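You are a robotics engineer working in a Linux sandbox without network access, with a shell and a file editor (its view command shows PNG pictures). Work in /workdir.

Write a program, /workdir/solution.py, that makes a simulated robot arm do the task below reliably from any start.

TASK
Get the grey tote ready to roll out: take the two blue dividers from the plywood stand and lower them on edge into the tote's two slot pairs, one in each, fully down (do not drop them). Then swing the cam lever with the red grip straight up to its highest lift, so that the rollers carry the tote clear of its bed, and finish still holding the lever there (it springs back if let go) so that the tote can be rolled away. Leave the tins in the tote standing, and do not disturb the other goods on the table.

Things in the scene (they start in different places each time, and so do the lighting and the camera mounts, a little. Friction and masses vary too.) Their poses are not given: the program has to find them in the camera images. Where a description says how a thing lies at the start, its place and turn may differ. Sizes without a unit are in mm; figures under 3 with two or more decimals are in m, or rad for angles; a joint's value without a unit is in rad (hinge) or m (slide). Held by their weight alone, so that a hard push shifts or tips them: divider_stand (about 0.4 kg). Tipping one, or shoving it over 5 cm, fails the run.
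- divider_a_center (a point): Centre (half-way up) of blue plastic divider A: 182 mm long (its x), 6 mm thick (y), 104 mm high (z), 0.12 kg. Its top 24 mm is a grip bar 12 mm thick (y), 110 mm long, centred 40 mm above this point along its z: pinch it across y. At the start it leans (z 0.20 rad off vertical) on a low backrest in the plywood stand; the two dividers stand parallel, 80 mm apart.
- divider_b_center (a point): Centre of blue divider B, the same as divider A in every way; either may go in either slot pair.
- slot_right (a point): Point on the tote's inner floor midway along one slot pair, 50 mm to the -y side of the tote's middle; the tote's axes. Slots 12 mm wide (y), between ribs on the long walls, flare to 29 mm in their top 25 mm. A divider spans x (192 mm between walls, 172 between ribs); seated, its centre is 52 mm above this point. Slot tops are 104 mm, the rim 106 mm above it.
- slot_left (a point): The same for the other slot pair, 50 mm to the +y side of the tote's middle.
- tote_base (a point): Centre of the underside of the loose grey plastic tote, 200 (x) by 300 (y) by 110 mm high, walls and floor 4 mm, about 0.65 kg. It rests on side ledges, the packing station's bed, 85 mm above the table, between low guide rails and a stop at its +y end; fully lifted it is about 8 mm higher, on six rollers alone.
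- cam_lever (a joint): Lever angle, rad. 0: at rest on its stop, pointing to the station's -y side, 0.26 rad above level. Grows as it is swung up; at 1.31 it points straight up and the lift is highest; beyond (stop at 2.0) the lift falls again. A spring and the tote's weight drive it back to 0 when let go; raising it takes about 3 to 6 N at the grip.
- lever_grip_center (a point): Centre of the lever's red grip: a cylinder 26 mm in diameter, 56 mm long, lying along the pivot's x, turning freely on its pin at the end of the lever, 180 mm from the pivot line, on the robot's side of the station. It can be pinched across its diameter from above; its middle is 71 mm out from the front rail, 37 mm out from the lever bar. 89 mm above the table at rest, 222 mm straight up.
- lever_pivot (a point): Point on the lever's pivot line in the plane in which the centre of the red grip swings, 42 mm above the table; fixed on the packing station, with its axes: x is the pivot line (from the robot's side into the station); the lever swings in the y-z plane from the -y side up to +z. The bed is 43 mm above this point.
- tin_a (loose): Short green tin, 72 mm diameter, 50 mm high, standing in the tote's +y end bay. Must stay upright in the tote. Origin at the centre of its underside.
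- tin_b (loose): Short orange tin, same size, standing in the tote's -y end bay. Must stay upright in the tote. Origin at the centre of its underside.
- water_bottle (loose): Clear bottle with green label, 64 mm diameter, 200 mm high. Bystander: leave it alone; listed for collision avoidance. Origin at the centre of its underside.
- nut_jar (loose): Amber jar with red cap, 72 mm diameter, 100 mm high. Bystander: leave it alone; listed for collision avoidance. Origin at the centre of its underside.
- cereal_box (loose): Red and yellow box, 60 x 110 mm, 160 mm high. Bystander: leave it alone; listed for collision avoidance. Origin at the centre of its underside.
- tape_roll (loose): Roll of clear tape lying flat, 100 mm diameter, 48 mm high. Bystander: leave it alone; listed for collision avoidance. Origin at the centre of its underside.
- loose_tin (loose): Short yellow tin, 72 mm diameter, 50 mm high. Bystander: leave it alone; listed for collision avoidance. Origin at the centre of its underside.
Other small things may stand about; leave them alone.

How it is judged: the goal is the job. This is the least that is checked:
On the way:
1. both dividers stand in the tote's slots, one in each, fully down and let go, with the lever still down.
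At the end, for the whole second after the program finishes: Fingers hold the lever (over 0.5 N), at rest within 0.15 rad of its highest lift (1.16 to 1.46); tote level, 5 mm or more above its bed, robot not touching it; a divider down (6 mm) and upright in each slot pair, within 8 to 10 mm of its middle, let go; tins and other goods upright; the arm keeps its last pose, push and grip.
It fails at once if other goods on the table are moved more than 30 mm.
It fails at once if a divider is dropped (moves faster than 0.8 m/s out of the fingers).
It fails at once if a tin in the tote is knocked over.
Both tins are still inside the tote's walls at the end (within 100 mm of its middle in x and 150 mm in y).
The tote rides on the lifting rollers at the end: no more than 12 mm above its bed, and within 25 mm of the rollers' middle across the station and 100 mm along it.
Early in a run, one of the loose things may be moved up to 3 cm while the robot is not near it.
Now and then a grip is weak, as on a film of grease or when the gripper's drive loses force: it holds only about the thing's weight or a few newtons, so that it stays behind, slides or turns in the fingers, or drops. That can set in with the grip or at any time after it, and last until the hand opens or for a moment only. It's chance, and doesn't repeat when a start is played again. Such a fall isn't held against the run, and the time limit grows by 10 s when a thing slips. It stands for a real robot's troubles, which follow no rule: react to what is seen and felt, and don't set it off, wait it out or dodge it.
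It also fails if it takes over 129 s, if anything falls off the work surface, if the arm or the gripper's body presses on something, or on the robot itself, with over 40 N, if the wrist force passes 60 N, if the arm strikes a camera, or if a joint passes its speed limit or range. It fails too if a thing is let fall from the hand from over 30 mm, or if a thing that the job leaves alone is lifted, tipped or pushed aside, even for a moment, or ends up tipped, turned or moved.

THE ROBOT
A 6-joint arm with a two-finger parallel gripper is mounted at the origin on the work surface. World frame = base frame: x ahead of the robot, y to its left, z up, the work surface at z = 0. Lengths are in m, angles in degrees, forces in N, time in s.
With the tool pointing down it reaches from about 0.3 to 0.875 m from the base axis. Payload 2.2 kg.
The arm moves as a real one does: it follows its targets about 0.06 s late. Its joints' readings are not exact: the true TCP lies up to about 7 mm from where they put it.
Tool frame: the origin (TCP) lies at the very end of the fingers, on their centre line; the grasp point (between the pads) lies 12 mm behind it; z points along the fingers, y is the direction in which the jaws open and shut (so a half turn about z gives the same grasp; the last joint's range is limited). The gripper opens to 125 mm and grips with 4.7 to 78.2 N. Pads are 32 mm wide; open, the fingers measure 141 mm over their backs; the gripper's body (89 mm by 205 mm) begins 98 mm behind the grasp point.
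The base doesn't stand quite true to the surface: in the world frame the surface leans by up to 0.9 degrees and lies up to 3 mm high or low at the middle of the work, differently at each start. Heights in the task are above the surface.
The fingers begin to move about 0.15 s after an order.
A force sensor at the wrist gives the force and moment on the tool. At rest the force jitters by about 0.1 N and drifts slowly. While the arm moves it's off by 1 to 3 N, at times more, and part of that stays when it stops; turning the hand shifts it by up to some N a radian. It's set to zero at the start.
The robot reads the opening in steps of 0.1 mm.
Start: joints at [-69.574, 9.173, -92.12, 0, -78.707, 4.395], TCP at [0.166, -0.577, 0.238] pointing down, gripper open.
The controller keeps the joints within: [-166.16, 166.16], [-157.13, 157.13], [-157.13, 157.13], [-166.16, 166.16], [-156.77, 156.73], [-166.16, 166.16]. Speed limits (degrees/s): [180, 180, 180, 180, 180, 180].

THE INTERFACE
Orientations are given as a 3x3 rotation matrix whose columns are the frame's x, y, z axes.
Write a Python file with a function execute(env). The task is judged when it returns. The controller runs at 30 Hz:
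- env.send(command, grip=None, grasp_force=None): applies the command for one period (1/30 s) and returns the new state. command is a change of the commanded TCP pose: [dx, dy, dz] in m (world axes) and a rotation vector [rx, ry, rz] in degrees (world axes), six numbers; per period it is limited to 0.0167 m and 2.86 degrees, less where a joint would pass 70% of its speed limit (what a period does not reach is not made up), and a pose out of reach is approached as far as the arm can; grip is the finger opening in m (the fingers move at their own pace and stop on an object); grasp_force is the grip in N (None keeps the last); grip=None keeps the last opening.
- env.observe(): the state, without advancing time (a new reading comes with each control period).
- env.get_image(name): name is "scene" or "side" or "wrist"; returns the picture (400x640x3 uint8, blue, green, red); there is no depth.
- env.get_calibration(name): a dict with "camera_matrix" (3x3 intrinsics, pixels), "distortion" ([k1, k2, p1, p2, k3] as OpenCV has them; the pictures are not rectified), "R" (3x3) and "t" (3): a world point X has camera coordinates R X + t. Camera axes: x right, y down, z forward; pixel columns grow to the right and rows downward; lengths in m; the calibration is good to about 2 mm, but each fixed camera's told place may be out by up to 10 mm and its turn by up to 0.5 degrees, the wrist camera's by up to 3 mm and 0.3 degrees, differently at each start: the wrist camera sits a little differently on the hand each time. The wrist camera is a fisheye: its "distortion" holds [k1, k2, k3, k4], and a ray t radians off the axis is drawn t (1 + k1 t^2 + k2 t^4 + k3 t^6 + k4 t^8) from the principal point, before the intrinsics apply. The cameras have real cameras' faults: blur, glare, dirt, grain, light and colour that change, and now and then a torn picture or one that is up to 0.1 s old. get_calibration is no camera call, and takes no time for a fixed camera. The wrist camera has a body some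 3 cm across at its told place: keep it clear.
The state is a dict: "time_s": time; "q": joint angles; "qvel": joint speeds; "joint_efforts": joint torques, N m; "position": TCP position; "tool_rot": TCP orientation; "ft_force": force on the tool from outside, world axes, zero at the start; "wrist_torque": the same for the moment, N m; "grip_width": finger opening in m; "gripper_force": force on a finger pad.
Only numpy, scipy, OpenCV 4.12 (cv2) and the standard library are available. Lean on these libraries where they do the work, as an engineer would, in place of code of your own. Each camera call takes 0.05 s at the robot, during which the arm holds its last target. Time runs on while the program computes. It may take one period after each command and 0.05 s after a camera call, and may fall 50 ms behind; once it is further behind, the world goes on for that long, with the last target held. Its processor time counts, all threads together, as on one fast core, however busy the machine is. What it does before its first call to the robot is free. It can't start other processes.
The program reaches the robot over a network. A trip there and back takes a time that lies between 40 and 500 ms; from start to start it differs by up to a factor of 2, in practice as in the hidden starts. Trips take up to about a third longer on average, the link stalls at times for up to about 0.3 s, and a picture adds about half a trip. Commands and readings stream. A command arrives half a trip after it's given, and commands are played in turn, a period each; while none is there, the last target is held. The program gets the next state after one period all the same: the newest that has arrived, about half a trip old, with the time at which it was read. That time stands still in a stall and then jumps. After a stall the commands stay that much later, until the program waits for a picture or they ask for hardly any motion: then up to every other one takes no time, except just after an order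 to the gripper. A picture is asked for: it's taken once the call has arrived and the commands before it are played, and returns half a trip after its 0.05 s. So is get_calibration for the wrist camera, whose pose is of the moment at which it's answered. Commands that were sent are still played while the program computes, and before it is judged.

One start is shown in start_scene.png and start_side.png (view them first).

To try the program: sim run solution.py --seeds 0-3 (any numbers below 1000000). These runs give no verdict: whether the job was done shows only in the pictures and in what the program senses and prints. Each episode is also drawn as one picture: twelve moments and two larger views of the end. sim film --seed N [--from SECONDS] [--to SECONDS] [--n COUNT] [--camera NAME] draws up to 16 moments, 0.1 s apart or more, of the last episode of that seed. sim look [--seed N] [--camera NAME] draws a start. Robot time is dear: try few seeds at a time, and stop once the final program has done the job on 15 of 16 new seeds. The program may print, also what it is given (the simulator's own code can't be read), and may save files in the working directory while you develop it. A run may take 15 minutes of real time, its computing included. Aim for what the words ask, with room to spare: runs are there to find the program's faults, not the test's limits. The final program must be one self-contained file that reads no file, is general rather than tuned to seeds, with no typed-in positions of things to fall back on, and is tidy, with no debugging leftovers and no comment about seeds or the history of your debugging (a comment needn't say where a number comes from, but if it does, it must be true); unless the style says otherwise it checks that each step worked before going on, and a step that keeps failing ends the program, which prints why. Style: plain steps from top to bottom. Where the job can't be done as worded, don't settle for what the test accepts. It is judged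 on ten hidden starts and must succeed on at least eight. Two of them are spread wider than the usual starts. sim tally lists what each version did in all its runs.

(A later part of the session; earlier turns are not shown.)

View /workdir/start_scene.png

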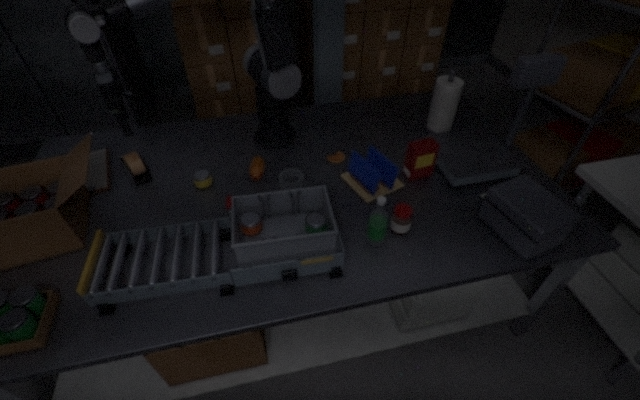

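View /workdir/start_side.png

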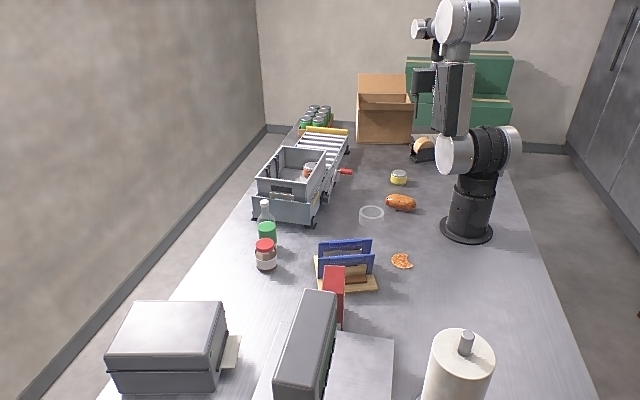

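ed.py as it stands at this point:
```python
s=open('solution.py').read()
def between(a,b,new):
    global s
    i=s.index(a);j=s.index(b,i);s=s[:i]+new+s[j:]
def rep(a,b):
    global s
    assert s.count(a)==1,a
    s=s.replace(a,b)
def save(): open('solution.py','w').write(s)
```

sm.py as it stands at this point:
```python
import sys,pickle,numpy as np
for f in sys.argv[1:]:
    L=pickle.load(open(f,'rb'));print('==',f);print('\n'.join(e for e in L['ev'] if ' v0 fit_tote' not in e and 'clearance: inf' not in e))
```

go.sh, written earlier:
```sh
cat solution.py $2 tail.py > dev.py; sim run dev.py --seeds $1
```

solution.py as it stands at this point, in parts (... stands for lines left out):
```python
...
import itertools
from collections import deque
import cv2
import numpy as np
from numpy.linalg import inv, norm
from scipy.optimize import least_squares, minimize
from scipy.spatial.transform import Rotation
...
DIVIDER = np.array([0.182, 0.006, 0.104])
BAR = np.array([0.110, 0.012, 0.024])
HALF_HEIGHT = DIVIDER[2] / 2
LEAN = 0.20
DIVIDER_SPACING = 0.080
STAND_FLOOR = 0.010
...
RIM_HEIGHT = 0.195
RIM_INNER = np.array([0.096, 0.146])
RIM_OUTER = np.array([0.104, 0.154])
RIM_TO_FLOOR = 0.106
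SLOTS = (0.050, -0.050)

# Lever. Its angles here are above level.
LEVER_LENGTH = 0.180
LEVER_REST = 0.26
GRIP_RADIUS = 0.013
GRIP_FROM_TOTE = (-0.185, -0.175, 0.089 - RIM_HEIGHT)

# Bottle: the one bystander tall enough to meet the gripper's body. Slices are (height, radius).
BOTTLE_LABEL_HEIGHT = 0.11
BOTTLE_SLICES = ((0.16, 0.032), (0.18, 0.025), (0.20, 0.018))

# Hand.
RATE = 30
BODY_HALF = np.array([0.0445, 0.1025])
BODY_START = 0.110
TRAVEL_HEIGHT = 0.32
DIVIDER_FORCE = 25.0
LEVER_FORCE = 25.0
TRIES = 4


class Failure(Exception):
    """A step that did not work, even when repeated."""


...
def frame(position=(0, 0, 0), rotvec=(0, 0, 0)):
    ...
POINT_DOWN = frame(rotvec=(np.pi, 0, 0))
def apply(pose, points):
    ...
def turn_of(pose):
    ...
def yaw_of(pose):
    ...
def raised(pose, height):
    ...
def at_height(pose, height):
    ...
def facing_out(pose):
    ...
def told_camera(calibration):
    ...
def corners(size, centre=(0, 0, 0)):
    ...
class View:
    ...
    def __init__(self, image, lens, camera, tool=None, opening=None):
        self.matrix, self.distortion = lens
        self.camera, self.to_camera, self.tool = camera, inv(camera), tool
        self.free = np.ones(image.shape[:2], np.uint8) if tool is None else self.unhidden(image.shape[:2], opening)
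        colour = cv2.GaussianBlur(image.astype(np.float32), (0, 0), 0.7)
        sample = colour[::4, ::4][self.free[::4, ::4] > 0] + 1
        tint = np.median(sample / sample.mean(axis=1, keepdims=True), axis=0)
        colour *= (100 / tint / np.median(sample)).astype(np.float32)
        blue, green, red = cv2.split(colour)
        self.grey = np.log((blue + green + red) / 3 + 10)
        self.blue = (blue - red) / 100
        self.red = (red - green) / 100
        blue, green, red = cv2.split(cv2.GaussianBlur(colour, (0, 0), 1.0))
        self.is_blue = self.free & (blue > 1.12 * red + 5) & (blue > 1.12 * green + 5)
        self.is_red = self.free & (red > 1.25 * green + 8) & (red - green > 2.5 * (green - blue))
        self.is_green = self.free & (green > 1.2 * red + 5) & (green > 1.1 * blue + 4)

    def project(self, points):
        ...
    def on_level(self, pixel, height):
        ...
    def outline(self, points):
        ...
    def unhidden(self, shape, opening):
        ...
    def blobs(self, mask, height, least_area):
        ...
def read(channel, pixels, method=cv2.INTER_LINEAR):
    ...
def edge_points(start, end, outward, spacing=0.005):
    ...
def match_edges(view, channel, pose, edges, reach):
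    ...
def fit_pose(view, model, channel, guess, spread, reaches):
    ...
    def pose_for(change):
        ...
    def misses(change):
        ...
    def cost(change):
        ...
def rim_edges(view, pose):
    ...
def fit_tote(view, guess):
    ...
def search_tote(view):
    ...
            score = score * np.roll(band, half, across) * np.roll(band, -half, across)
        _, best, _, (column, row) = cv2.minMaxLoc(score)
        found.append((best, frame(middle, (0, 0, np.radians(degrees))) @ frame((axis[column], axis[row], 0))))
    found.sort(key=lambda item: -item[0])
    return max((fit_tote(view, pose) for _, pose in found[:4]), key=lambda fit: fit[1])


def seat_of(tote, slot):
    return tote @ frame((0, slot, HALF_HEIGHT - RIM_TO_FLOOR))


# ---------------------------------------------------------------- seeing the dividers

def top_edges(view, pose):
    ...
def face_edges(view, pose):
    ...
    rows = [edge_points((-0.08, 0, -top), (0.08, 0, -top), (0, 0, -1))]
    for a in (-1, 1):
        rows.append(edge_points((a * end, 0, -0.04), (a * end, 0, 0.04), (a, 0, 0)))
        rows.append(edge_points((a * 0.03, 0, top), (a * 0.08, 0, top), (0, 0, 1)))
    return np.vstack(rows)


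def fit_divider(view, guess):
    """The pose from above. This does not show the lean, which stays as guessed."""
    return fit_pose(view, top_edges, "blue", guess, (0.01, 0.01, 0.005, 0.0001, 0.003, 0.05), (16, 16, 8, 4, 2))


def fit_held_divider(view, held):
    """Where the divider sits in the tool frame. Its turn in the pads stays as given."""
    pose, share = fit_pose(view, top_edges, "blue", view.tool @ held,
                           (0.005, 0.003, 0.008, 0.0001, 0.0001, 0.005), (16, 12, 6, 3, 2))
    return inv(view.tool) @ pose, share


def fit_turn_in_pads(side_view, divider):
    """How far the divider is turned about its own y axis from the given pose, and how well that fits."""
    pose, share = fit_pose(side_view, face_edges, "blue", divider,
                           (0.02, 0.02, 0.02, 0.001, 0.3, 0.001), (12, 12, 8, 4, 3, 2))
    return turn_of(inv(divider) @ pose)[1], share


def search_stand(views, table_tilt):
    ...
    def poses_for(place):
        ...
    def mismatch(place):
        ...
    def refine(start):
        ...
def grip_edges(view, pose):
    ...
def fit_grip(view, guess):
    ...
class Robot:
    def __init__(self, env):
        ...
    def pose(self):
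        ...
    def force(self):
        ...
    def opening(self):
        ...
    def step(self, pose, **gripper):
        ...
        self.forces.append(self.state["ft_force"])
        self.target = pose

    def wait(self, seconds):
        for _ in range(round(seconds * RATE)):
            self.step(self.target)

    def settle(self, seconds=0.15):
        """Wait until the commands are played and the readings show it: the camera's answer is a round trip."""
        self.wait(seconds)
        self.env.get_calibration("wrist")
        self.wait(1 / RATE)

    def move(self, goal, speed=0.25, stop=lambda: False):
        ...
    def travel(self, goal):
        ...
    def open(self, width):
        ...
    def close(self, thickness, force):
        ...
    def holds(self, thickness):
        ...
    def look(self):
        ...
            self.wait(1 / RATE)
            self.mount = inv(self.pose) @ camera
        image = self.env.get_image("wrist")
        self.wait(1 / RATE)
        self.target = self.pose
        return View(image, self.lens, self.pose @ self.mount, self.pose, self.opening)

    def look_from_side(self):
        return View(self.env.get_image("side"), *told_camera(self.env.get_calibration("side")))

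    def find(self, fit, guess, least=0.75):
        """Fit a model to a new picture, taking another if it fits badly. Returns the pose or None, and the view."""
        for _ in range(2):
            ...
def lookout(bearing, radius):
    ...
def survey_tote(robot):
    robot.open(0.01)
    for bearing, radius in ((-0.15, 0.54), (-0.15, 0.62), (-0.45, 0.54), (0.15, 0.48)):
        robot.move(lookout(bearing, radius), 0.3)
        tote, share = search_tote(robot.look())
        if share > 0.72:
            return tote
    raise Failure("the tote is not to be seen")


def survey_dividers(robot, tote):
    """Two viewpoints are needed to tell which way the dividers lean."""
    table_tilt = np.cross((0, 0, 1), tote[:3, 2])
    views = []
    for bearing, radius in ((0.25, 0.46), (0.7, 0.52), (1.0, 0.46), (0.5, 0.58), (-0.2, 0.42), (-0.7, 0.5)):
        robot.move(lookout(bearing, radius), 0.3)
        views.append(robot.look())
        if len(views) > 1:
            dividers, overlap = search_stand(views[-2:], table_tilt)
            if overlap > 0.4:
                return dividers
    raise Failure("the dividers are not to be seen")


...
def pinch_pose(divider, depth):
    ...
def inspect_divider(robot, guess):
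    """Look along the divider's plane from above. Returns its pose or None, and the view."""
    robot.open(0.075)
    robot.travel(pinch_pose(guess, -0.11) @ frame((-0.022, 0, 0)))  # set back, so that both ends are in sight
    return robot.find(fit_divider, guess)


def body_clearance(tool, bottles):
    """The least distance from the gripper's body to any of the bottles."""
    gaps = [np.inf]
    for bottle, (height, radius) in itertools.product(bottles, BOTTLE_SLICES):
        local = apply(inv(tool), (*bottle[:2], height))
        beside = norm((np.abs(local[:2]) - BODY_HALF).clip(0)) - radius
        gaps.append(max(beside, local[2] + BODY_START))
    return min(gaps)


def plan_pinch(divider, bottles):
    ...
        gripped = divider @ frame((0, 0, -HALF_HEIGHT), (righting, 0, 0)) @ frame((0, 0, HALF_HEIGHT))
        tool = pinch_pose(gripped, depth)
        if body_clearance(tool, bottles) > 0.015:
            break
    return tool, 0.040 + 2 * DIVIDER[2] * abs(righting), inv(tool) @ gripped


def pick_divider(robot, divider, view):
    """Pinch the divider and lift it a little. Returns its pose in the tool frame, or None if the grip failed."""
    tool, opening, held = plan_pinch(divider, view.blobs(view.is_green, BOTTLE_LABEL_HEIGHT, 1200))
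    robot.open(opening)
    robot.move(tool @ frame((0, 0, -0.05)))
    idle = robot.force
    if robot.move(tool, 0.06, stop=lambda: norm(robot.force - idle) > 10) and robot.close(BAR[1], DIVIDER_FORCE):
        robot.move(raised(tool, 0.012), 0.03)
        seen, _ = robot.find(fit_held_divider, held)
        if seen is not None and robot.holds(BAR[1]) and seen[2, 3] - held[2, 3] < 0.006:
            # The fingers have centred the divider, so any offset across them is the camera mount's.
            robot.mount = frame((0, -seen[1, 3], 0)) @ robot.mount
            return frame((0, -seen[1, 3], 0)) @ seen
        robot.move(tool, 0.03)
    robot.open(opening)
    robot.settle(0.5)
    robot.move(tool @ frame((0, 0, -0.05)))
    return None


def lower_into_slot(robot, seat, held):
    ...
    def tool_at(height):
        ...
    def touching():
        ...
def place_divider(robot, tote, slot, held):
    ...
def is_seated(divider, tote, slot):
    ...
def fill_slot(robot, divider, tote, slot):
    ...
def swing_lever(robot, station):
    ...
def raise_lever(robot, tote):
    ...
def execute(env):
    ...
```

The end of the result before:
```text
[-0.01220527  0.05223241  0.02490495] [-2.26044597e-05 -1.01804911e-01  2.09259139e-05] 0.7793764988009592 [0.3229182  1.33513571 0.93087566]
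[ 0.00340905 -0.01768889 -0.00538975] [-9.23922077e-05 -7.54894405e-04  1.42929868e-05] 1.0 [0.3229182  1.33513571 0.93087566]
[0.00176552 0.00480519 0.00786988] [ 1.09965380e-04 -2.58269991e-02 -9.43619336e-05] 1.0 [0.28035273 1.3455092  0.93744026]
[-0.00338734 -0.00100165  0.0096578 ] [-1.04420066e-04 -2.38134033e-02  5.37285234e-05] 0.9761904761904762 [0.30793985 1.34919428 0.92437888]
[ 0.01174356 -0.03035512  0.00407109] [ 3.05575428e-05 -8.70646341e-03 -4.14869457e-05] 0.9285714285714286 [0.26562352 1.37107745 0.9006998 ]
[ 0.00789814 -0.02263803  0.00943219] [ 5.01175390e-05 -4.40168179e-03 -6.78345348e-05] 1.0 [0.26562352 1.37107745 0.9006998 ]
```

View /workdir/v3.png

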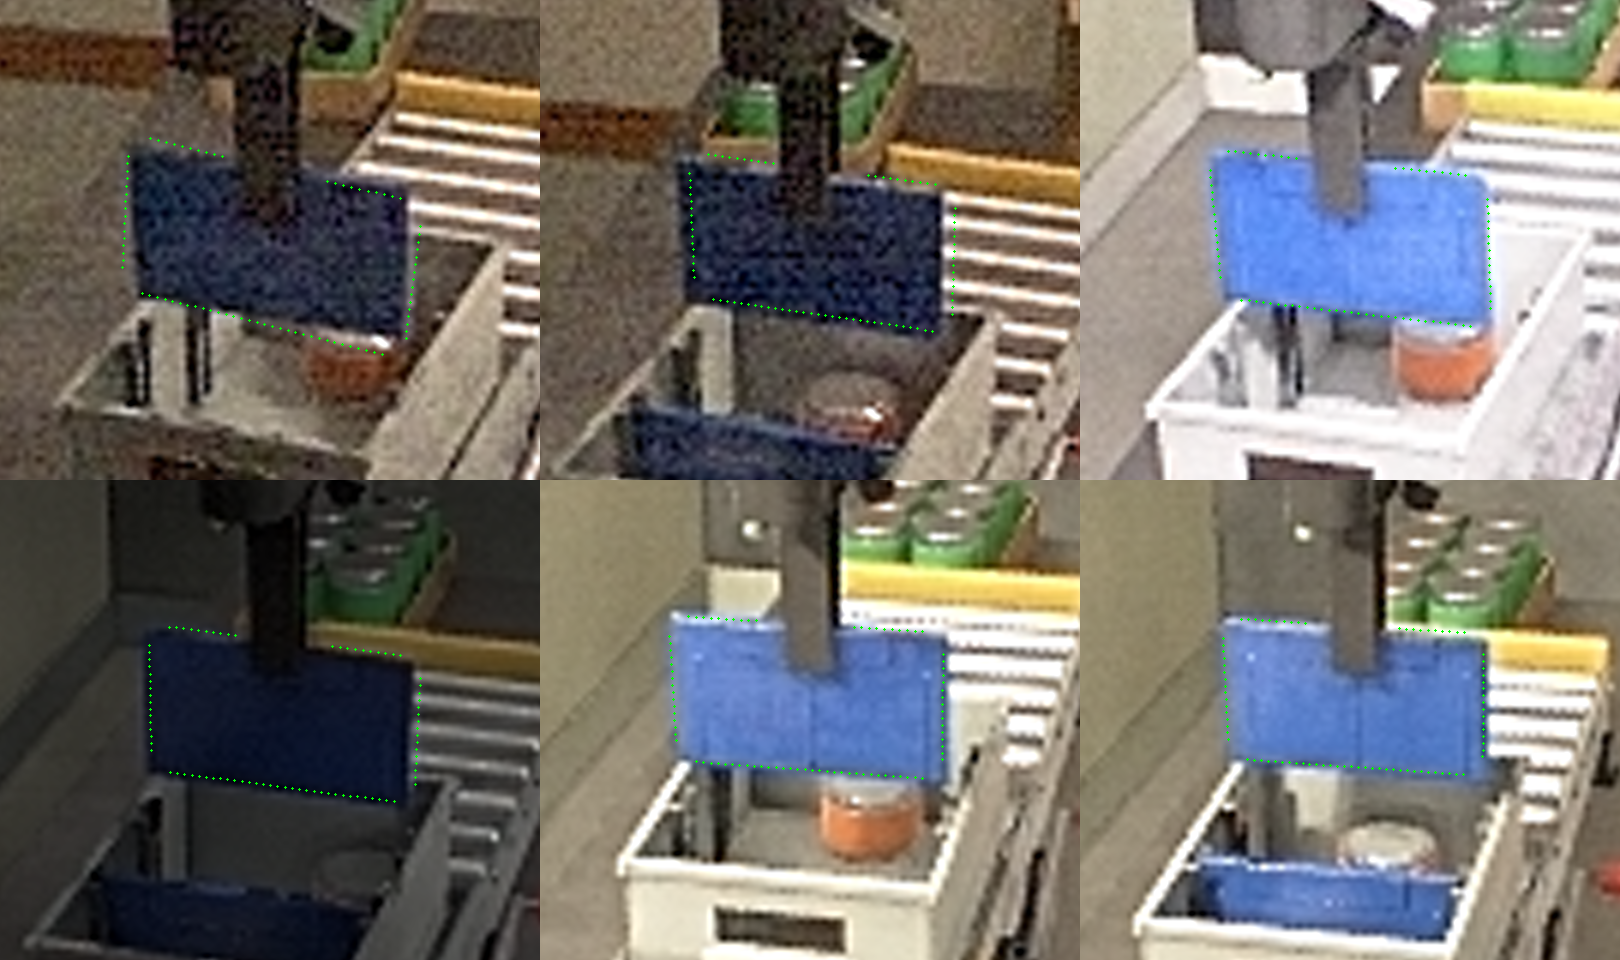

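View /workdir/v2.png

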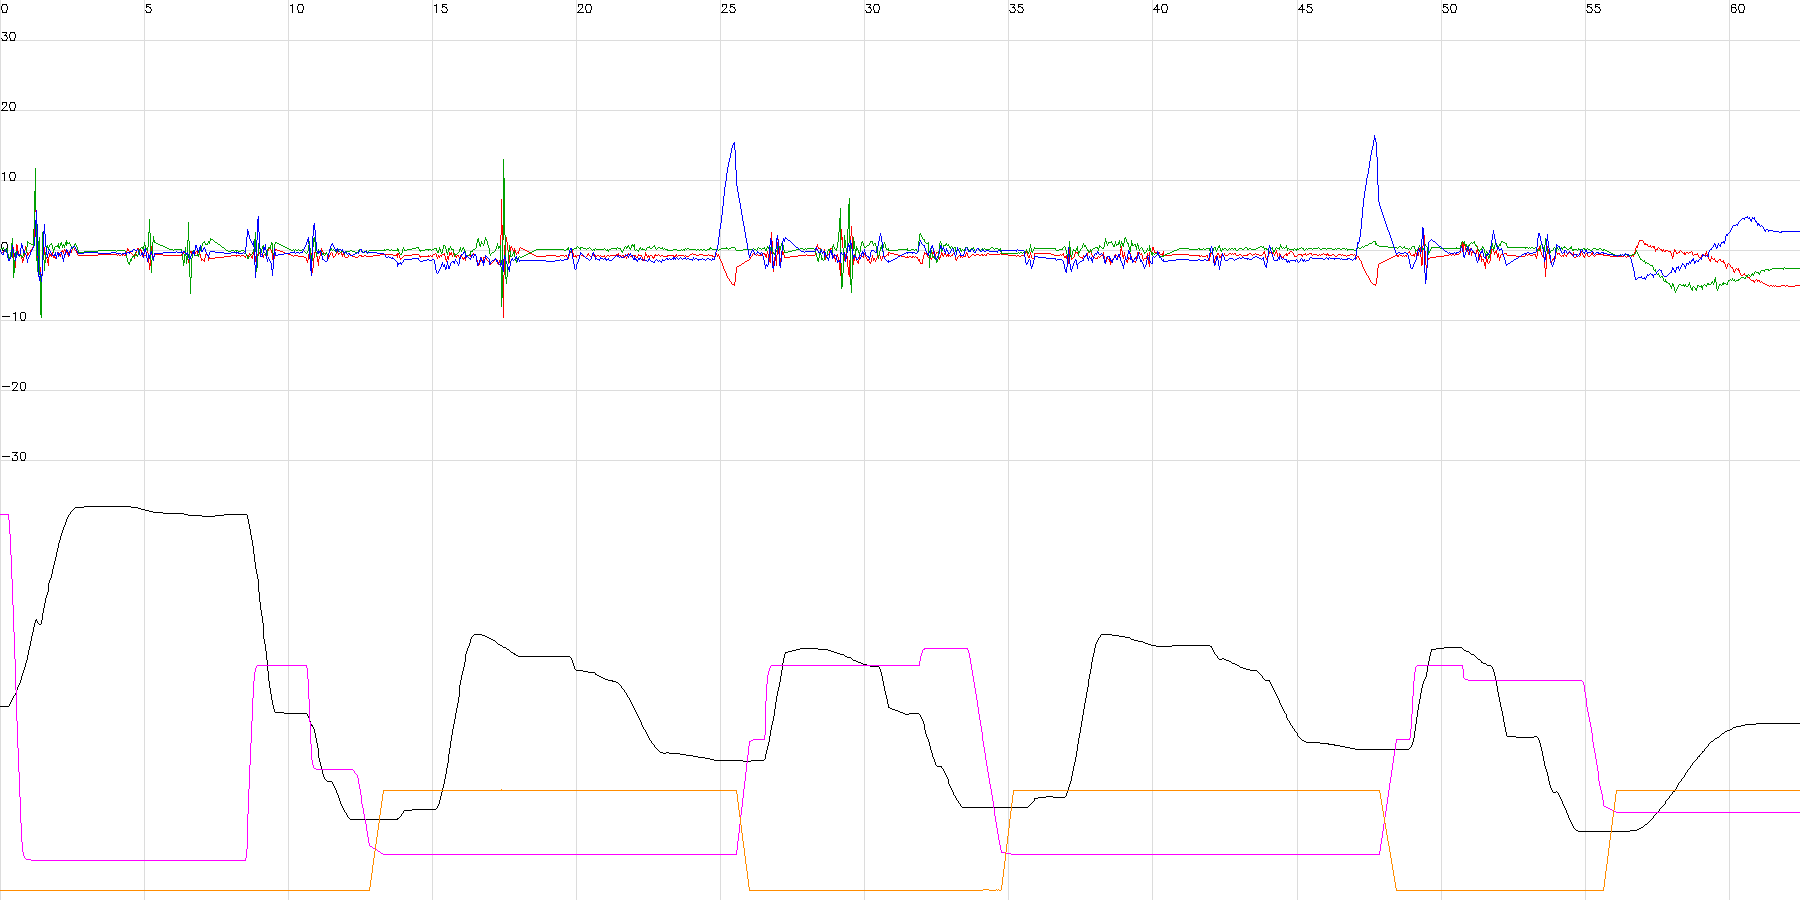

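```bash
cd /workdir; cat > t6.py <<'E'
import pickle,cv2,numpy as np,solution as S,glob
for mode in ('diff','ratio','ratio_clip'):
 out=[]
 for f in sorted(glob.glob('r/*'))[1:]:
  L=pickle.load(open(f,'rb'))
  for i,v in enumerate(L['views']):
   if len(v['a'])>3: continue
   V=S.View(*v['a']);w=L['views'][i-1]
   c=cv2.GaussianBlur(v['a'][0].astype(np.float32),(0,0),1.0);b,g,r=cv2.split(c)
   if mode!='diff': V.blue=(b-(r+g)/2)/(b+g+r+10)*3
   p=w['a'][3]@S.frame((0,0,.028))@S.POINT_DOWN
   if mode=='ratio_clip':
     x,y=V.project(p[None,:3,3])[0].astype(int);hi=np.median(V.blue[y-6:y+6,x-12:x+12]);V.blue=np.clip(V.blue/hi,0.15,.85)
   res=[]
   for a in (-.15,0,.15):
     p2,q=S.fit_pose(V,S.face_edges,'blue',p@S.frame(rotvec=(0,a,0)),(0.02, 0.005, 0.02, 0.001, 0.3, 0.001), (10, 8, 6, 4, 3, 2))
     res.append((S.turn_of(S.inv(p)@p2)[1],q))
   out.append(res)
 o=np.array(out);print(mode);print(np.degrees(o[:,:,0].T).round(1));print(o[:,:,1].T.round(2))
E
python3 t6.py
```

```text
diff
[[ 0.4 -0.5  0.3 -0.4  0.4  0.  -1.4 -0.7 -0.1 -1.3]
 [ 0.4 -0.5  0.3 -0.4 -6.8  0.  -1.4 -0.7 -0.1 -1.4]
 [ 0.4 -0.4  0.3 -0.4 -6.7  0.  -1.4 -0.7 -0.1 -1.3]]
[[0.94 1.   0.95 1.   1.   1.   1.   1.   1.   0.98]
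 [0.96 1.   0.95 1.   0.8  1.   1.   1.   1.   0.98]
 [0.96 1.   0.96 1.   0.83 1.   1.   1.   1.   0.98]]
ratio
[[ 0.4  0.3  0.9  0.   0.4  0.3 -0.9 -0.2 -0.4 -1.2]
 [ 0.4  0.2  1.   0.   0.6  0.  -0.8 -0.1 -0.4 -1.2]
 [ 0.1  0.3  1.  -0.1  0.7  0.2 -0.8 -0.2 -0.4 -1.2]]
[[0.92 0.95 1.   0.92 0.63 0.69 0.94 1.   0.99 0.88]
 [0.91 0.95 1.   0.92 0.62 0.7  0.94 1.   0.99 0.86]
 [0.9  0.95 1.   0.9  0.63 0.7  0.94 1.   0.99 0.87]]
ratio_clip
[[ 0.5 -0.1  1.1 -0.5  0.9 -0.5 -0.8 -0.8 -1.1 -1.3]
 [ 0.5 -0.1  1.1 -0.5  0.9 -0.5 -0.7 -0.8 -1.1 -1.3]
 [ 0.5 -0.   1.1 -0.4  1.  -0.5 -0.7 -0.8 -1.1 -1.3]]
[[0.96 1.   1.   0.93 0.8  0.62 0.96 1.   1.   0.88]
 [0.96 1.   1.   0.94 0.82 0.62 0.96 1.   1.   0.88]
 [0.96 1.   1.   0.94 0.82 0.62 0.96 1.   1.   0.88]]
```

```bash
cd /workdir; python3 - <<'E'
from ed import *
rep('''        self.is_blue = self.free''','''        self.blue_share = (3 * blue - 1.5 * (red + green)) / (blue + green + red + 15)
        self.is_blue = self.free''')
rep('self.is_green = self.free & (green > 1.2 * red + 5) & (green > 1.1 * blue + 4)','self.is_green = ((green > 1.2 * red + 8) & (green > 1.1 * blue + 6)).astype(np.uint8)')
between('def fit_divider','def fit_held_divider','''def fit_divider(view, guess):
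    """The pose from above, searched for within some 3 cm. The picture does not show the lean, which stays as guessed."""
    fits = []
    for x, y in sorted(itertools.product((0, -0.018, 0.018), (0, -0.015, 0.015, -0.03, 0.03)), key=norm):
        fits.append(fit_pose(view, top_edges, "blue", guess @ frame((x, y, 0)),
                             (0.01, 0.01, 0.005, 0.0001, 0.003, 0.05), (16, 16, 8, 4, 2)))
        if fits[-1][1] > 0.85:
            break
    return max(fits, key=lambda fit: fit[1])


''')
rep('''    pose, share = fit_pose(side_view, face_edges, "blue", divider,
                           (0.02, 0.02, 0.02, 0.001, 0.3, 0.001), (12, 12, 8, 4, 3, 2))
''','''    fits = [fit_pose(side_view, face_edges, "blue_share", divider @ frame(rotvec=(0, turn, 0)),
                     (0.02, 0.005, 0.02, 0.001, 0.3, 0.001), (10, 8, 6, 4, 3, 2)) for turn in (0, -0.3, 0.3)]
    pose, share = max(fits, key=lambda fit: fit[1])
''')
between('    def settle(','    def move(','''    def await_reading(self):
        """Wait for a new reading, in case the link has stalled."""
        last = self.env.observe()["time_s"]
        for _ in range(RATE):
            self.step(self.target)
            if self.state["time_s"] > last:
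                return

    def settle(self, seconds):
        """Wait until the commands are played and the readings show it: the camera's answer is a round trip."""
        self.wait(seconds)
        calibration = self.env.get_calibration("wrist")
        self.await_reading()
        return calibration

''')
between('    def open(','    def look_from_side','''    def descend(self, goal):
        """Bring the open fingers down around something. Returns False if they meet an obstacle."""
        self.move(goal @ frame((0, 0, -0.05)))
        idle = self.force
        return self.move(goal, 0.06, stop=lambda: norm(self.force - idle) > 8)

    def set_opening(self, width):
        self.step(self.target, grip=width)

    def release(self, width):
        self.set_opening(width)
        self.settle(0.45)

    def pinch(self, thickness):
        """Close the fingers gently. Returns whether they have a firm hold of a thing of this thickness."""
        for width in np.arange(self.opening, thickness - 0.002, -0.002):
            self.step(self.target, grip=width, grasp_force=GRIP_FORCE)
        self.step(self.target, grip=0.0, grasp_force=GRIP_FORCE)
        self.settle(0.5)
        return self.holds_firmly(thickness)

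    def holds(self, thickness):
        return abs(self.opening - thickness) < 0.004

    def holds_firmly(self, thickness):
        return self.holds(thickness) and self.state["gripper_force"] > GRIP_FORCE / 2

    def look(self):
        """Take a wrist picture at rest, and bring the target back in line with the readings."""
        self.wait(0.35)
        if self.mount is None:
            self.lens, camera = told_camera(self.settle(0.3))
            self.mount = inv(self.pose) @ camera
        image = self.env.get_image("wrist")
        self.await_reading()
        self.target = self.pose
        return View(image, self.lens, self.pose @ self.mount, self.pose, self.opening)

''')
rep('''DIVIDER_FORCE = 25.0
LEVER_FORCE = 25.0
''','''GRIP_FORCE = 25.0
''')
rep('robot.open(0.01)','robot.set_opening(0.01)')
between('def survey_dividers','def body_clearance','''def bottles_in(view):
    """Where the green things stand; each is taken for the bottle."""
    return view.blobs(view.is_green, BOTTLE_LABEL_HEIGHT, 400)


def survey_stand(robot, tote):
    """Find the dividers, and the bottle if it is near. Two viewpoints are needed to tell which way they lean."""
    table_tilt = np.cross((0, 0, 1), tote[:3, 2])
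    views = []
    for bearing, radius in ((0.25, 0.46), (0.7, 0.52), (1.0, 0.46), (0.5, 0.58), (-0.2, 0.42), (-0.7, 0.5)):
        robot.move(lookout(bearing, radius), 0.3)
        views.append(robot.look())
        if len(views) > 1:
            dividers, overlap = search_stand(views[-2:], table_tilt)
            if overlap > 0.45:
                return dividers, bottles_in(views[-1])
    raise Failure("the dividers are not to be seen")


# ---------------------------------------------------------------- steps: dividers

def pinch_pose(divider, depth):
    """The tool pose with the fingertips depth below the divider's top edge."""
    return divider @ frame((0, 0, HALF_HEIGHT - depth)) @ POINT_DOWN


def inspect_divider(robot, guess):
    """Look down the divider's plane, set back so that both ends show. Returns its pose or None, and the view."""
    robot.set_opening(0.075)
    divider = None
    for height, back in ((0.11, 0.022), (0.14, 0.035)):
        robot.travel(pinch_pose(guess, -height) @ frame((-back, 0, 0)))
        view = robot.look()
        pose, share = fit_divider(view, guess)
        if share > 0.72:
            divider = pose
            if norm(pose[:2, 3] - guess[:2, 3]) < 0.015:
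                break
            guess = pose
    return divider, view


''')
i=s.index if False else None
import ed
j=ed.s.index('def pick_divider')
ed.s=ed.s[:j]+'''def has_shifted(held, before):
    """Whether the divider has moved in the fingers by more than the measurement scatters."""
    shift = held[:3, 3] - before[:3, 3]
    return abs(shift[0]) > 0.002 or abs(shift[2]) > 0.004


def pick_divider(robot, divider, bottles):
    """Pinch the divider and lift it a little. Returns its pose in the tool frame, or None if the grip failed."""
    tool, opening, held = plan_pinch(divider, bottles)
    robot.set_opening(opening)
    if robot.descend(tool) and robot.pinch(BAR[1]):
        robot.move(raised(tool, 0.014), 0.03)
        seen, _ = robot.find(fit_held_divider, held)
        if seen is None:
            seen = held
        if robot.holds_firmly(BAR[1]) and seen[2, 3] - held[2, 3] < 0.007:
            # The fingers have centred the divider, so any offset across them is the camera mount's.
            correction = frame((0, -seen[1, 3], 0))
            robot.mount = correction @ robot.mount
            return correction @ seen
        print("The divider did not come up firmly; setting it down to grip it anew.")
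        robot.move(raised(tool, 0.001), 0.03)
    robot.release(opening)
    robot.move(tool @ frame((0, 0, -0.05)))
    return None


def measure_held(robot, view, held, suspect):
    """Update the divider's pose in the tool frame. If it may have turned, the side camera tells how far."""
    seen, share = fit_held_divider(view, held)
    if suspect or share < 0.75 or has_shifted(seen, held):
        turn, side_share = fit_turn_in_pads(robot.look_from_side(), robot.pose @ held)
        if side_share > 0.55 and abs(turn) > 0.025:
            pads = np.array([0, 0, -0.012])
            held = frame(pads, (0, -turn, 0)) @ frame(-pads) @ held
            seen, share = fit_held_divider(view, held)
    return seen if share > 0.7 else held


def lower_into_slot(robot, seat, held):
    """Lower the held divider until it stands on the tote's floor. Returns False if it is caught on the way."""
    def tool_at(height):
        return seat @ frame((0, 0, height)) @ inv(held)

    def touching():
        return robot.force[2] - idle[2] > 3

    idle = robot.force
    robot.move(tool_at(RIM_TO_FLOOR + 0.006), 0.05)
    if not robot.move(tool_at(RIM_TO_FLOOR - 0.014), 0.014, touching):
        return False
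    # In a weak grip the divider would give way at the rim without a force to feel.
    seen, share = fit_held_divider(robot.look(), held)
    if touching() or (share > 0.5 and norm(seen[:3, 3] - held[:3, 3]) > 0.008):
        return False
    if not robot.move(tool_at(0.008), 0.05, touching):
        return False
    if not robot.move(tool_at(-0.010), 0.005, touching):
        robot.move(at_height(robot.target, robot.pose[2, 3]))  # take back what the delay added to the push
    return True


def place_divider(robot, tote, slot, held):
    """Carry the held divider to a slot pair, lower it in and let go. Returns the tote's pose, newly measured."""
    def lost():
        return not robot.holds(BAR[1])

    robot.move(at_height(robot.target, TRAVEL_HEIGHT), 0.15)
    for attempt in range(TRIES):
        if lost():
            print("The divider slipped out of the fingers.")
            break
        robot.move(seat_of(tote, slot) @ frame((0, 0, RIM_TO_FLOOR + 0.025)) @ inv(held))
        tote, view = robot.find(refit_tote, tote, 0.6)
        if tote is None:
            raise Failure("the tote is no longer to be seen")
        if lost():
            continue
        held = measure_held(robot, view, held, suspect=attempt > 0)
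        if lower_into_slot(robot, seat_of(tote, slot), held):
            break
        print("The divider caught on its way down; raising it to measure again.")
    else:
        raise Failure("the divider keeps catching on its way into the slots")
    robot.release(0.05)
    return tote


def is_seated(divider, tote, slot):
    error = inv(seat_of(tote, slot)) @ divider
    return bool(np.all(np.abs(error[:3, 3]) < (0.008, 0.008, 0.005)))


def fill_slot(robot, stand, tote, slot, bottles):
    """Move one divider from its pose in the stand into a slot pair. Returns the tote's pose, newly measured."""
    divider, view = inspect_divider(robot, stand)
    for _ in range(TRIES):
        if divider is None:
            raise Failure("the divider stands neither in the stand nor in its slots")
        held = pick_divider(robot, divider, bottles + bottles_in(view))
        if held is None:
            divider, view = inspect_divider(robot, divider)
            continue
        tote = place_divider(robot, tote, slot, held)
        divider, view = inspect_divider(robot, seat_of(tote, slot))
        if divider is None:
            divider, view = inspect_divider(robot, stand)
        elif is_seated(divider, fit_tote(view, tote)[0], slot):
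            return tote
    raise Failure("the divider could not be seated")


# ---------------------------------------------------------------- steps: lever

def swing_lever(robot, grip, idle):
    """Take the pinched grip along its arc to straight up, yielding to forces across the arc.

    Returns whether the fingers still hold it there. If not, the hand is left where it can let go.
    """
    axes, path, give = grip[:3, :3], [robot.target], np.zeros(3)
    for share in np.linspace(0, 1, 5 * RATE):
        angle = LEVER_REST + (np.pi / 2 - LEVER_REST) * share * share * (3 - 2 * share)
        arc = LEVER_LENGTH * np.array([0, np.cos(LEVER_REST) - np.cos(angle), np.sin(angle) - np.sin(LEVER_REST)])
        along = axes @ (0, np.sin(angle), np.cos(angle))
        push = robot.force - idle
        give += (push - along * (push @ along)) * LEVER_YIELD / RATE
        path.append(frame(axes @ arc + give) @ path[0])
        robot.step(path[-1])
        if not robot.holds(2 * GRIP_RADIUS):
            break
    robot.settle(0.3)
    if robot.holds_firmly(2 * GRIP_RADIUS) and len(path) > 5 * RATE:
        return True
    if robot.opening > GRIP_RADIUS:  # the grip is still between the fingers: guide it back down
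        for pose in path[::-2]:
            robot.step(pose)
    return False


def raise_lever(robot, tote):
    guess = tote @ frame(GRIP_FROM_TOTE)
    for _ in range(TRIES):
        robot.set_opening(0.07)
        robot.travel(guess @ frame((0, 0, 0.10)) @ POINT_DOWN)
        grip, _ = robot.find(fit_grip, guess, 0.5)
        if grip is None:
            continue
        idle = robot.force
        around = grip @ frame((0, 0, -0.018)) @ POINT_DOWN
        if robot.descend(around) and robot.pinch(2 * GRIP_RADIUS) and swing_lever(robot, grip, idle):
            return
        print("The hold on the lever failed; gripping it anew.")
        robot.release(0.07)
    raise Failure("the lever could not be raised and held")


def check_lift(robot, tote):
    """With the lever held up, measure how far the tote has risen."""
    lifted, _ = robot.find(fit_tote, raised(tote, 0.004), 0.6)
    return None if lifted is None else lifted[2, 3] - tote[2, 3]


def execute(env):
    robot = Robot(env)
    try:
        tote = survey_tote(robot)
        dividers, bottles = survey_stand(robot, tote)
        for divider, slot in zip(dividers, SLOTS):
            tote = fill_slot(robot, divider, tote, slot, bottles)
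        raise_lever(robot, tote)
        print(check_lift(robot, tote))
        print("Done: both dividers are seated and the lever is held up.")
    except Failure as reason:
        print(f"Stopped: {reason}.")
'''
rep('''def seat_of''','''def refit_tote(view, guess):
    """Fit the tote where it was; search for it if it has been moved."""
    fit = fit_tote(view, guess)
    return fit if fit[1] > 0.72 else max(fit, search_tote(view), key=lambda item: item[1])


def seat_of''')
rep("GRIP_RADIUS = 0.013\n","LEVER_YIELD = 0.00015  # m/s per N\nGRIP_RADIUS = 0.013\n")
save()
E
sh go.sh 10-15 | tee o.txt; python3 sm.py $(grep -o 'r/.*pkl' o.txt) | cut -c1-110
```

```text
seed 10: ran (64.23 s, 0.46 s of it while the program computed)
  peaks (forces smoothed over 0.04 s; joint_speed as a share of its limit): {'wrist_N': 15.21, 'joint_speed': 0.29}
  printed:
    0.0028024003693179755
    Done: both dividers are seated and the lever is held up.
    r/21967259.pkl
seed 11: ran (48.58 s, 1.97 s of it while the program computed)
  peaks (forces smoothed over 0.04 s; joint_speed as a share of its limit): {'wrist_N': 15.09, 'joint_speed': 0.28}
  printed:
    Stopped: the divider stands neither in the stand nor in its slots.
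    r/21965485.pkl
seed 12: ran (69.31 s, 0.4 s of it while the program computed)
  peaks (forces smoothed over 0.04 s; joint_speed as a share of its limit): {'wrist_N': 21.73, 'joint_speed': 0.3}
  printed:
    0.00638475618543205
    Done: both dividers are seated and the lever is held up.
    r/21967856.pkl
seed 13: ran (61.48 s, 0.42 s of it while the program computed)
  peaks (forces smoothed over 0.04 s; joint_speed as a share of its limit): {'wrist_N': 16.67, 'joint_speed': 0.28}
  printed:
    0.0031259564240356252
    Done: both dividers are seated and the lever is held up.
    r/21966889.pkl
seed 14: ran (63.27 s, 0.57 s of it while the program computed)
  peaks (forces smoothed over 0.04 s; joint_speed as a share of its limit): {'wrist_N': 13.3, 'joint_speed': 0.36}
  printed:
    0.006181845509591166
    Done: both dividers are seated and the lever is held up.
    r/21974224.pkl
seed 15: ran (62.4 s, 0.47 s of it while the program computed)
  peaks (forces smoothed over 0.04 s; joint_speed as a share of its limit): {'wrist_N': 14.81, 'joint_speed': 0.29}
  printed:
    0.005010414570130739
    Done: both dividers are seated and the lever is held up.
    r/21975442.pkl
seed 10 drawn, picture: /workdir/pics/film_18_10.png
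seed 11 drawn, picture: /workdir/pics/film_18_11.png
seed 12 drawn, picture: /workdir/pics/film_18_12.png
seed 13 drawn, picture: /workdir/pics/film_18_13.png
seed 14 drawn, picture: /workdir/pics/film_18_14.png
seed 15 drawn, picture: /workdir/pics/film_18_15.png
6 run
== r/21967259.pkl
  3.8 v0 search_tote: 651.0 -53.0 187.2 0.2 1.0 -4.2 | 0.981
  7.9 v2 search_stand: 457.4 368.3 60.6 -10.8 0.8 20.9 | 428.8 443.0 61.5 -10.8 0.8 20.9 | 0.818
 10.3 v3 fit_divider: 453.8 357.7 61.7 -10.8 0.9 21.2 | 0.919
 10.3 v3 body_clearance: 0.033
 10.3 v3 plan_pinch: 452.5 362.1 85.3 169.2 0.9 21.2 | 0.040 | -0.0 0.0 24.0 180.0 0.0 -0.0
 14.7 v4 fit_held_divider: 0.1 -2.0 26.7 180.0 0.0 -0.1 | 1.000
 14.7 v4 pick_divider: 0.1 0.0 26.7 180.0 0.0 -0.1
 18.7 v5 fit_tote: 651.6 -56.6 188.3 0.1 0.9 -4.2 | 0.955
 18.7 v5 fit_held_divider: -0.1 0.0 25.6 180.0 0.0 -0.1 | 1.000
 21.4 v6 fit_held_divider: -0.1 0.1 25.2 180.0 0.0 -0.1 | 1.000
 25.4 v6 lower_into_slot: True
 27.9 v7 fit_divider: 653.8 -8.4 134.5 0.1 0.9 -4.2 | 0.944
 27.9 v7 fit_tote: 650.8 -56.5 187.6 0.2 0.8 -4.2 | 0.858
 27.9 v7 is_seated: True
 31.6 v8 fit_divider: 436.7 437.7 62.9 -10.8 0.9 21.0 | 1.000
 31.6 v8 body_clearance: -0.018
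 31.6 v8 body_clearance: -0.005
 31.6 v8 body_clearance: 0.010
 31.6 v8 plan_pinch: 440.7 428.7 99.8 180.0 0.9 21.0 | 0.079 | 0.0 0.0 36.0 180.0 0.0 -0.0
 36.6 v9 fit_held_divider: -0.5 -0.2 36.9 -180.0 -0.0 0.2 | 0.925
 36.6 v9 pick_divider: -0.5 0.0 36.9 -180.0 -0.0 0.2
 41.1 v10 fit_tote: 650.2 -56.6 188.9 0.3 0.8 -4.2 | 0.922
 41.1 v10 fit_held_divider: -0.5 0.2 37.1 -180.0 0.0 0.1 | 1.000
 43.8 v11 fit_held_divider: -0.6 0.3 37.0 180.0 0.0 -0.0 | 1.000
 47.8 v11 lower_into_slot: True
 50.5 v12 fit_divider: 645.9 -107.1 134.7 0.3 0.8 -4.1 | 1.000
 50.5 v12 fit_tote: 650.2 -56.8 188.4 0.7 0.7 -4.2 | 0.962
 50.5 v12 is_seated: True
 53.1 v13 fit_grip: 443.3 -205.2 84.3 0.3 0.8 -5.1 | 1.000
 61.9 v13 swing_lever: True
 62.7 v14 fit_tote: 651.6 -57.6 191.7 0.1 0.8 -4.4 | 0.922
== r/21965485.pkl
  4.0 v0 search_tote: 548.0 -359.0 186.9 -1.2 0.0 -7.5 | 0.682
  5.8 v1 fit_tote: 617.5 -366.2 189.5 -0.3 0.1 -7.8 | 0.499
  5.8 v1 fit_tote: 615.3 -364.9 193.6 0.2 0.2 -8.5 | 0.495
  5.8 v1 fit_tote: 560.1 -357.1 194.6 0.0 0.1 -7.2 | 0.725
  5.8 v1 fit_tote: 777.2 232.0 194.0 0.0 -0.1 -12.8 | 0.284
  5.8 v1 search_tote: 560.1 -357.1 194.6 0.0 0.1 -7.2 | 0.725
 10.1 v3 search_stand: 439.4 236.9 61.0 -11.5 0.1 -5.1 | 446.5 316.5 61.0 -11.5 0.1 -5.1 | 0.915
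 12.7 v4 fit_divider: 445.2 237.2 53.2 -11.5 -0.0 -5.7 | 0.992
 12.7 v4 body_clearance: 0.068
 12.7 v4 plan_pinch: 445.7 241.9 76.7 168.5 -0.0 -5.7 | 0.040 | 0.0 0.0 24.0 -180.0 0.0 0.0
 17.3 v4 pick_divider: None
 19.1 v5 fit_divider: 444.9 237.3 53.0 -11.5 0.1 -5.7 | 0.972
 19.1 v5 body_clearance: 0.067
 19.1 v5 plan_pinch: 445.4 242.1 76.5 168.5 0.1 -5.7 | 0.040 | 0.0 0.0 24.0 180.0 0.0 0.0
 23.6 v6 fit_held_divider: 0.4 1.6 23.2 -180.0 0.0 -0.1 | 1.000
 23.6 v6 pick_divider: 0.4 0.0 23.2 -180.0 0.0 -0.1
 28.3 v7 fit_tote: 559.6 -359.8 197.2 0.1 -0.0 -7.3 | 0.828
 28.4 v7 fit_held_divider: 0.4 -0.0 23.2 180.0 0.0 -0.1 | 1.000
 31.1 v8 fit_held_divider: 0.4 -0.1 23.5 180.0 0.0 -0.1 | 1.000
 36.1 v8 lower_into_slot: True
 39.3 v9 fit_divider: 561.4 -316.6 99.2 0.1 -0.1 -8.1 | 0.692
 41.0 v10 fit_divider: 559.7 -316.1 104.9 0.1 -0.0 -8.3 | 0.694
 45.3 v11 fit_divider: 410.2 232.7 61.0 -11.4 0.5 -3.1 | 0.530
 47.1 v12 fit_divider: 467.8 268.8 49.5 -11.5 0.1 -5.1 | 0.463
== r/21967856.pkl
  4.3 v0 search_tote: 624.0 -46.0 194.1 -0.1 0.1 -4.6 | 0.983
  8.8 v2 search_stand: 563.8 317.6 61.0 -11.6 0.0 -15.8 | 585.6 394.6 60.8 -11.6 0.0 -15.8 | 0.907
 11.7 v3 fit_divider: 563.2 315.1 59.7 -11.6 0.1 -15.7 | 0.992
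 11.7 v3 body_clearance: 0.099
 11.7 v3 plan_pinch: 564.6 319.7 83.2 168.4 0.1 -15.7 | 0.040 | 0.0 0.0 24.0 180.0 0.0 -0.0
 16.5 v4 fit_held_divider: 0.2 0.1 25.2 -180.0 0.0 -0.1 | 1.000
 16.5 v4 pick_divider: 0.2 0.0 25.2 -180.0 0.0 -0.1
 20.4 v5 fit_tote: 625.2 -46.9 194.6 0.0 0.2 -4.8 | 0.977
 20.4 v5 fit_held_divider: 0.1 0.3 24.7 180.0 0.0 -0.3 | 1.000
 23.4 v6 fit_held_divider: 0.2 0.3 24.9 180.0 0.0 -0.3 | 1.000
 27.8 v6 lower_into_slot: True
 30.9 v7 fit_divider: 629.4 4.0 139.9 0.0 0.2 -5.1 | 1.000
 30.9 v7 fit_tote: 624.5 -47.0 194.2 -0.3 -0.3 -4.8 | 0.931
 30.9 v7 is_seated: True
 34.3 v8 fit_divider: 589.2 391.6 59.6 -11.6 0.0 -15.9 | 0.984
 34.3 v8 body_clearance: 0.104
 34.3 v8 plan_pinch: 590.5 396.3 83.1 168.4 0.0 -15.9 | 0.040 | 0.0 0.0 24.0 180.0 0.0 -0.0
 39.2 v9 fit_held_divider: 0.0 0.1 25.0 180.0 0.0 -0.2 | 1.000
 39.2 v9 pick_divider: 0.0 0.0 25.0 180.0 0.0 -0.2
 43.9 v10 fit_tote: 624.2 -47.3 195.0 0.1 -0.1 -4.8 | 0.990
 43.9 v10 fit_held_divider: 0.1 0.1 24.4 180.0 0.0 -0.3 | 1.000
 46.9 v11 fit_held_divider: 0.0 0.1 25.2 180.0 0.0 -0.3 | 1.000
 51.2 v11 lower_into_slot: True
 54.2 v12 fit_divider: 619.6 -96.3 140.6 0.1 -0.1 -5.1 | 1.000
 54.2 v12 fit_tote: 623.5 -46.9 194.2 0.1 -0.1 -4.7 | 0.971
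 54.2 v12 is_seated: True
 57.2 v13 fit_grip: 422.2 -201.8 88.4 0.1 -0.1 -4.9 | 1.000
 66.4 v13 swing_lever: True
 67.5 v14 fit_tote: 624.9 -46.6 201.4 0.2 -0.1 -4.7 | 0.978
== r/21966889.pkl
  3.8 v0 search_tote: 654.9 -91.2 189.2 -0.2 0.8 -3.3 | 0.974
  7.6 v2 search_stand: 516.1 173.2 61.1 -11.7 0.8 -6.5 | 525.2 252.7 60.7 -11.7 0.8 -6.5 | 0.827
 10.1 v3 fit_divider: 508.9 173.0 61.6 -11.7 0.7 -7.2 | 1.000
 10.1 v3 body_clearance: 0.102
 10.1 v3 plan_pinch: 509.8 177.8 85.1 168.3 0.7 -7.2 | 0.040 | 0.0 -0.0 24.0 -180.0 0.0 0.0
 14.4 v4 fit_held_divider: -0.5 1.8 25.4 -180.0 -0.0 0.2 | 1.000
 14.4 v4 pick_divider: -0.5 0.0 25.4 -180.0 -0.0 0.2
 17.9 v5 fit_tote: 655.4 -89.9 189.7 -0.2 0.8 -3.2 | 0.908
 17.9 v5 fit_held_divider: -0.4 -0.0 25.9 -180.0 0.0 0.2 | 1.000
 20.5 v6 fit_held_divider: -0.4 0.0 26.4 -180.0 0.0 0.1 | 1.000
 24.8 v6 lower_into_slot: True
 27.4 v7 fit_divider: 657.7 -40.5 135.4 -0.2 0.8 -3.1 | 1.000
 27.4 v7 fit_tote: 655.0 -89.8 189.4 0.1 0.8 -3.3 | 0.976
 27.4 v7 is_seated: True
 30.2 v8 fit_divider: 524.7 253.4 62.2 -11.7 0.7 -7.2 | 1.000
 30.2 v8 body_clearance: 0.096
 30.2 v8 plan_pinch: 525.6 258.2 85.7 168.3 0.7 -7.2 | 0.040 | -0.0 0.0 24.0 -180.0 0.0 0.0
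 34.5 v9 fit_held_divider: -0.2 0.1 25.4 180.0 0.0 0.1 | 1.000
 34.5 v9 pick_divider: -0.2 0.0 25.4 180.0 0.0 0.1
 38.5 v10 fit_tote: 655.1 -89.4 191.1 -0.2 0.8 -3.2 | 0.924
 38.5 v10 fit_held_divider: -0.2 -0.1 25.3 180.0 0.0 0.1 | 1.000
 41.1 v11 fit_held_divider: -0.2 -0.1 25.5 180.0 0.0 0.1 | 1.000
 45.3 v11 lower_into_slot: True
 47.8 v12 fit_divider: 651.8 -141.5 135.3 -0.2 0.9 -3.1 | 1.000
 47.8 v12 fit_tote: 654.2 -89.7 189.5 0.2 0.7 -3.3 | 0.981
 47.8 v12 is_seated: True
 50.5 v13 fit_grip: 456.9 -263.3 88.4 -0.2 0.8 -2.9 | 1.000
 59.1 v13 swing_lever: True
 59.9 v14 fit_tote: 655.0 -89.9 194.2 -0.3 0.8 -3.3 | 0.881
== r/21974224.pkl
  3.9 v0 search_tote: 618.1 -115.8 190.9 -0.1 0.1 9.8 | 0.921
  7.8 v2 search_stand: 520.7 227.4 61.0 -11.6 0.0 -7.6 | 531.2 306.7 60.9 -11.6 0.0 -7.6 | 0.919
 10.4 v3 fit_divider: 522.9 225.6 58.7 -11.6 0.0 -7.7 | 1.000
 10.4 v3 body_clearance: 0.096
 10.4 v3 plan_pinch: 523.6 230.4 82.2 168.4 0.0 -7.7 | 0.040 | 0.0 0.0 24.0 -180.0 0.0 0.0
 14.7 v4 fit_held_divider: -0.4 0.9 26.3 -180.0 -0.0 -0.1 | 0.904
 14.7 v4 pick_divider: -0.4 0.0 26.3 -180.0 -0.0 -0.1
 18.3 v5 fit_tote: 618.9 -115.8 192.0 -0.2 -0.1 9.8 | 0.915
 18.4 v5 fit_held_divider: -0.4 0.2 27.4 -180.0 -0.0 -0.3 | 1.000
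 21.0 v6 fit_held_divider: -0.4 0.3 26.1 -180.0 0.0 -0.3 | 1.000
 25.3 v6 lower_into_slot: True
 28.0 v7 fit_divider: 610.3 -66.1 137.2 -0.2 -0.0 9.4 | 1.000
 28.0 v7 fit_tote: 617.7 -116.3 191.2 -0.1 0.1 9.7 | 0.952
 28.0 v7 is_seated: True
 31.2 v8 fit_divider: 533.9 305.6 58.5 -11.6 0.0 -7.7 | 1.000
 31.2 v8 body_clearance: 0.044
 31.2 v8 plan_pinch: 534.6 310.3 82.0 168.4 0.0 -7.7 | 0.040 | -0.0 0.0 24.0 180.0 0.0 0.0
 35.5 v9 fit_held_divider: -0.1 0.4 25.5 -180.0 0.0 -0.3 | 1.000
 35.5 v9 pick_divider: -0.1 0.0 25.5 -180.0 0.0 -0.3
 39.8 v10 fit_tote: 617.7 -115.7 193.0 -0.2 -0.0 9.8 | 0.939
 39.8 v10 fit_held_divider: -0.1 -0.1 26.5 -180.0 0.0 -0.3 | 1.000
 42.5 v11 fit_held_divider: -0.2 -0.1 25.8 -180.0 0.0 -0.3 | 1.000
 46.8 v11 lower_into_slot: True
 49.4 v12 fit_divider: 626.4 -165.2 138.4 -0.2 -0.0 9.5 | 1.000
 49.4 v12 fit_tote: 616.9 -116.0 191.7 0.2 -0.0 9.8 | 0.978
 49.4 v12 is_seated: True
 52.0 v13 fit_grip: 456.9 -320.6 87.8 -0.2 -0.0 8.8 | 1.000
 60.8 v13 swing_lever: True
 61.6 v14 fit_tote: 617.6 -114.1 199.2 -0.2 0.0 9.7 | 0.981
== r/21975442.pkl
  3.8 v0 search_tote: 615.1 -6.7 188.4 0.2 0.4 -7.2 | 0.992
  7.7 v2 search_stand: 470.5 365.4 60.8 -11.1 0.2 29.9 | 430.6 434.7 61.3 -11.1 0.2 29.9 | 0.898
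 10.1 v3 fit_divider: 468.4 357.2 59.7 -11.0 0.5 31.3 | 0.960
 10.1 v3 body_clearance: 0.124
 10.1 v3 plan_pinch: 466.2 361.2 83.2 169.0 0.5 31.3 | 0.040 | 0.0 0.0 24.0 -180.0 0.0 0.0
 14.4 v4 fit_held_divider: 0.7 -2.3 24.7 180.0 0.0 -0.3 | 1.000
 14.4 v4 pick_divider: 0.7 0.0 24.7 180.0 0.0 -0.3
 18.1 v5 fit_tote: 618.1 -10.1 188.7 0.1 0.2 -7.2 | 0.845
 18.2 v5 fit_held_divider: 0.9 -0.1 25.3 180.0 0.0 -0.2 | 1.000
 20.8 v6 fit_held_divider: 0.9 -0.0 25.5 180.0 0.0 -0.3 | 1.000
 25.0 v6 lower_into_slot: True
 27.5 v7 fit_divider: 623.6 39.5 134.6 0.1 0.3 -7.5 | 1.000
 27.5 v7 fit_tote: 617.0 -10.7 187.4 0.8 0.7 -7.1 | 0.976
 27.5 v7 is_seated: True
 30.7 v8 fit_divider: 436.2 432.5 62.3 -11.1 0.4 31.1 | 0.992
 30.7 v8 body_clearance: 0.137
 30.7 v8 plan_pinch: 433.9 436.5 85.8 168.9 0.4 31.1 | 0.040 | 0.0 -0.0 24.0 180.0 0.0 0.0
 35.1 v9 fit_held_divider: 0.2 0.3 25.2 180.0 0.0 -0.4 | 1.000
 35.1 v9 pick_divider: 0.2 0.0 25.2 180.0 0.0 -0.4
 39.5 v10 fit_tote: 616.9 -9.4 189.8 0.3 0.5 -7.1 | 0.974
 39.5 v10 fit_held_divider: 0.3 -0.2 25.3 180.0 0.0 -0.3 | 1.000
 42.1 v11 fit_held_divider: 0.3 -0.2 25.4 180.0 0.0 -0.3 | 1.000
 46.4 v11 lower_into_slot: True
 48.9 v12 fit_divider: 609.8 -58.2 134.0 0.3 0.5 -7.5 | 1.000
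 48.9 v12 fit_tote: 616.4 -10.1 188.2 1.0 0.5 -7.1 | 0.978
 48.9 v12 is_seated: True
 51.4 v13 fit_grip: 406.7 -151.5 84.2 0.3 0.5 -7.5 | 1.000
 60.0 v13 swing_lever: True
 60.8 v14 fit_tote: 618.2 -8.8 194.8 0.4 0.5 -7.2 | 0.973
```

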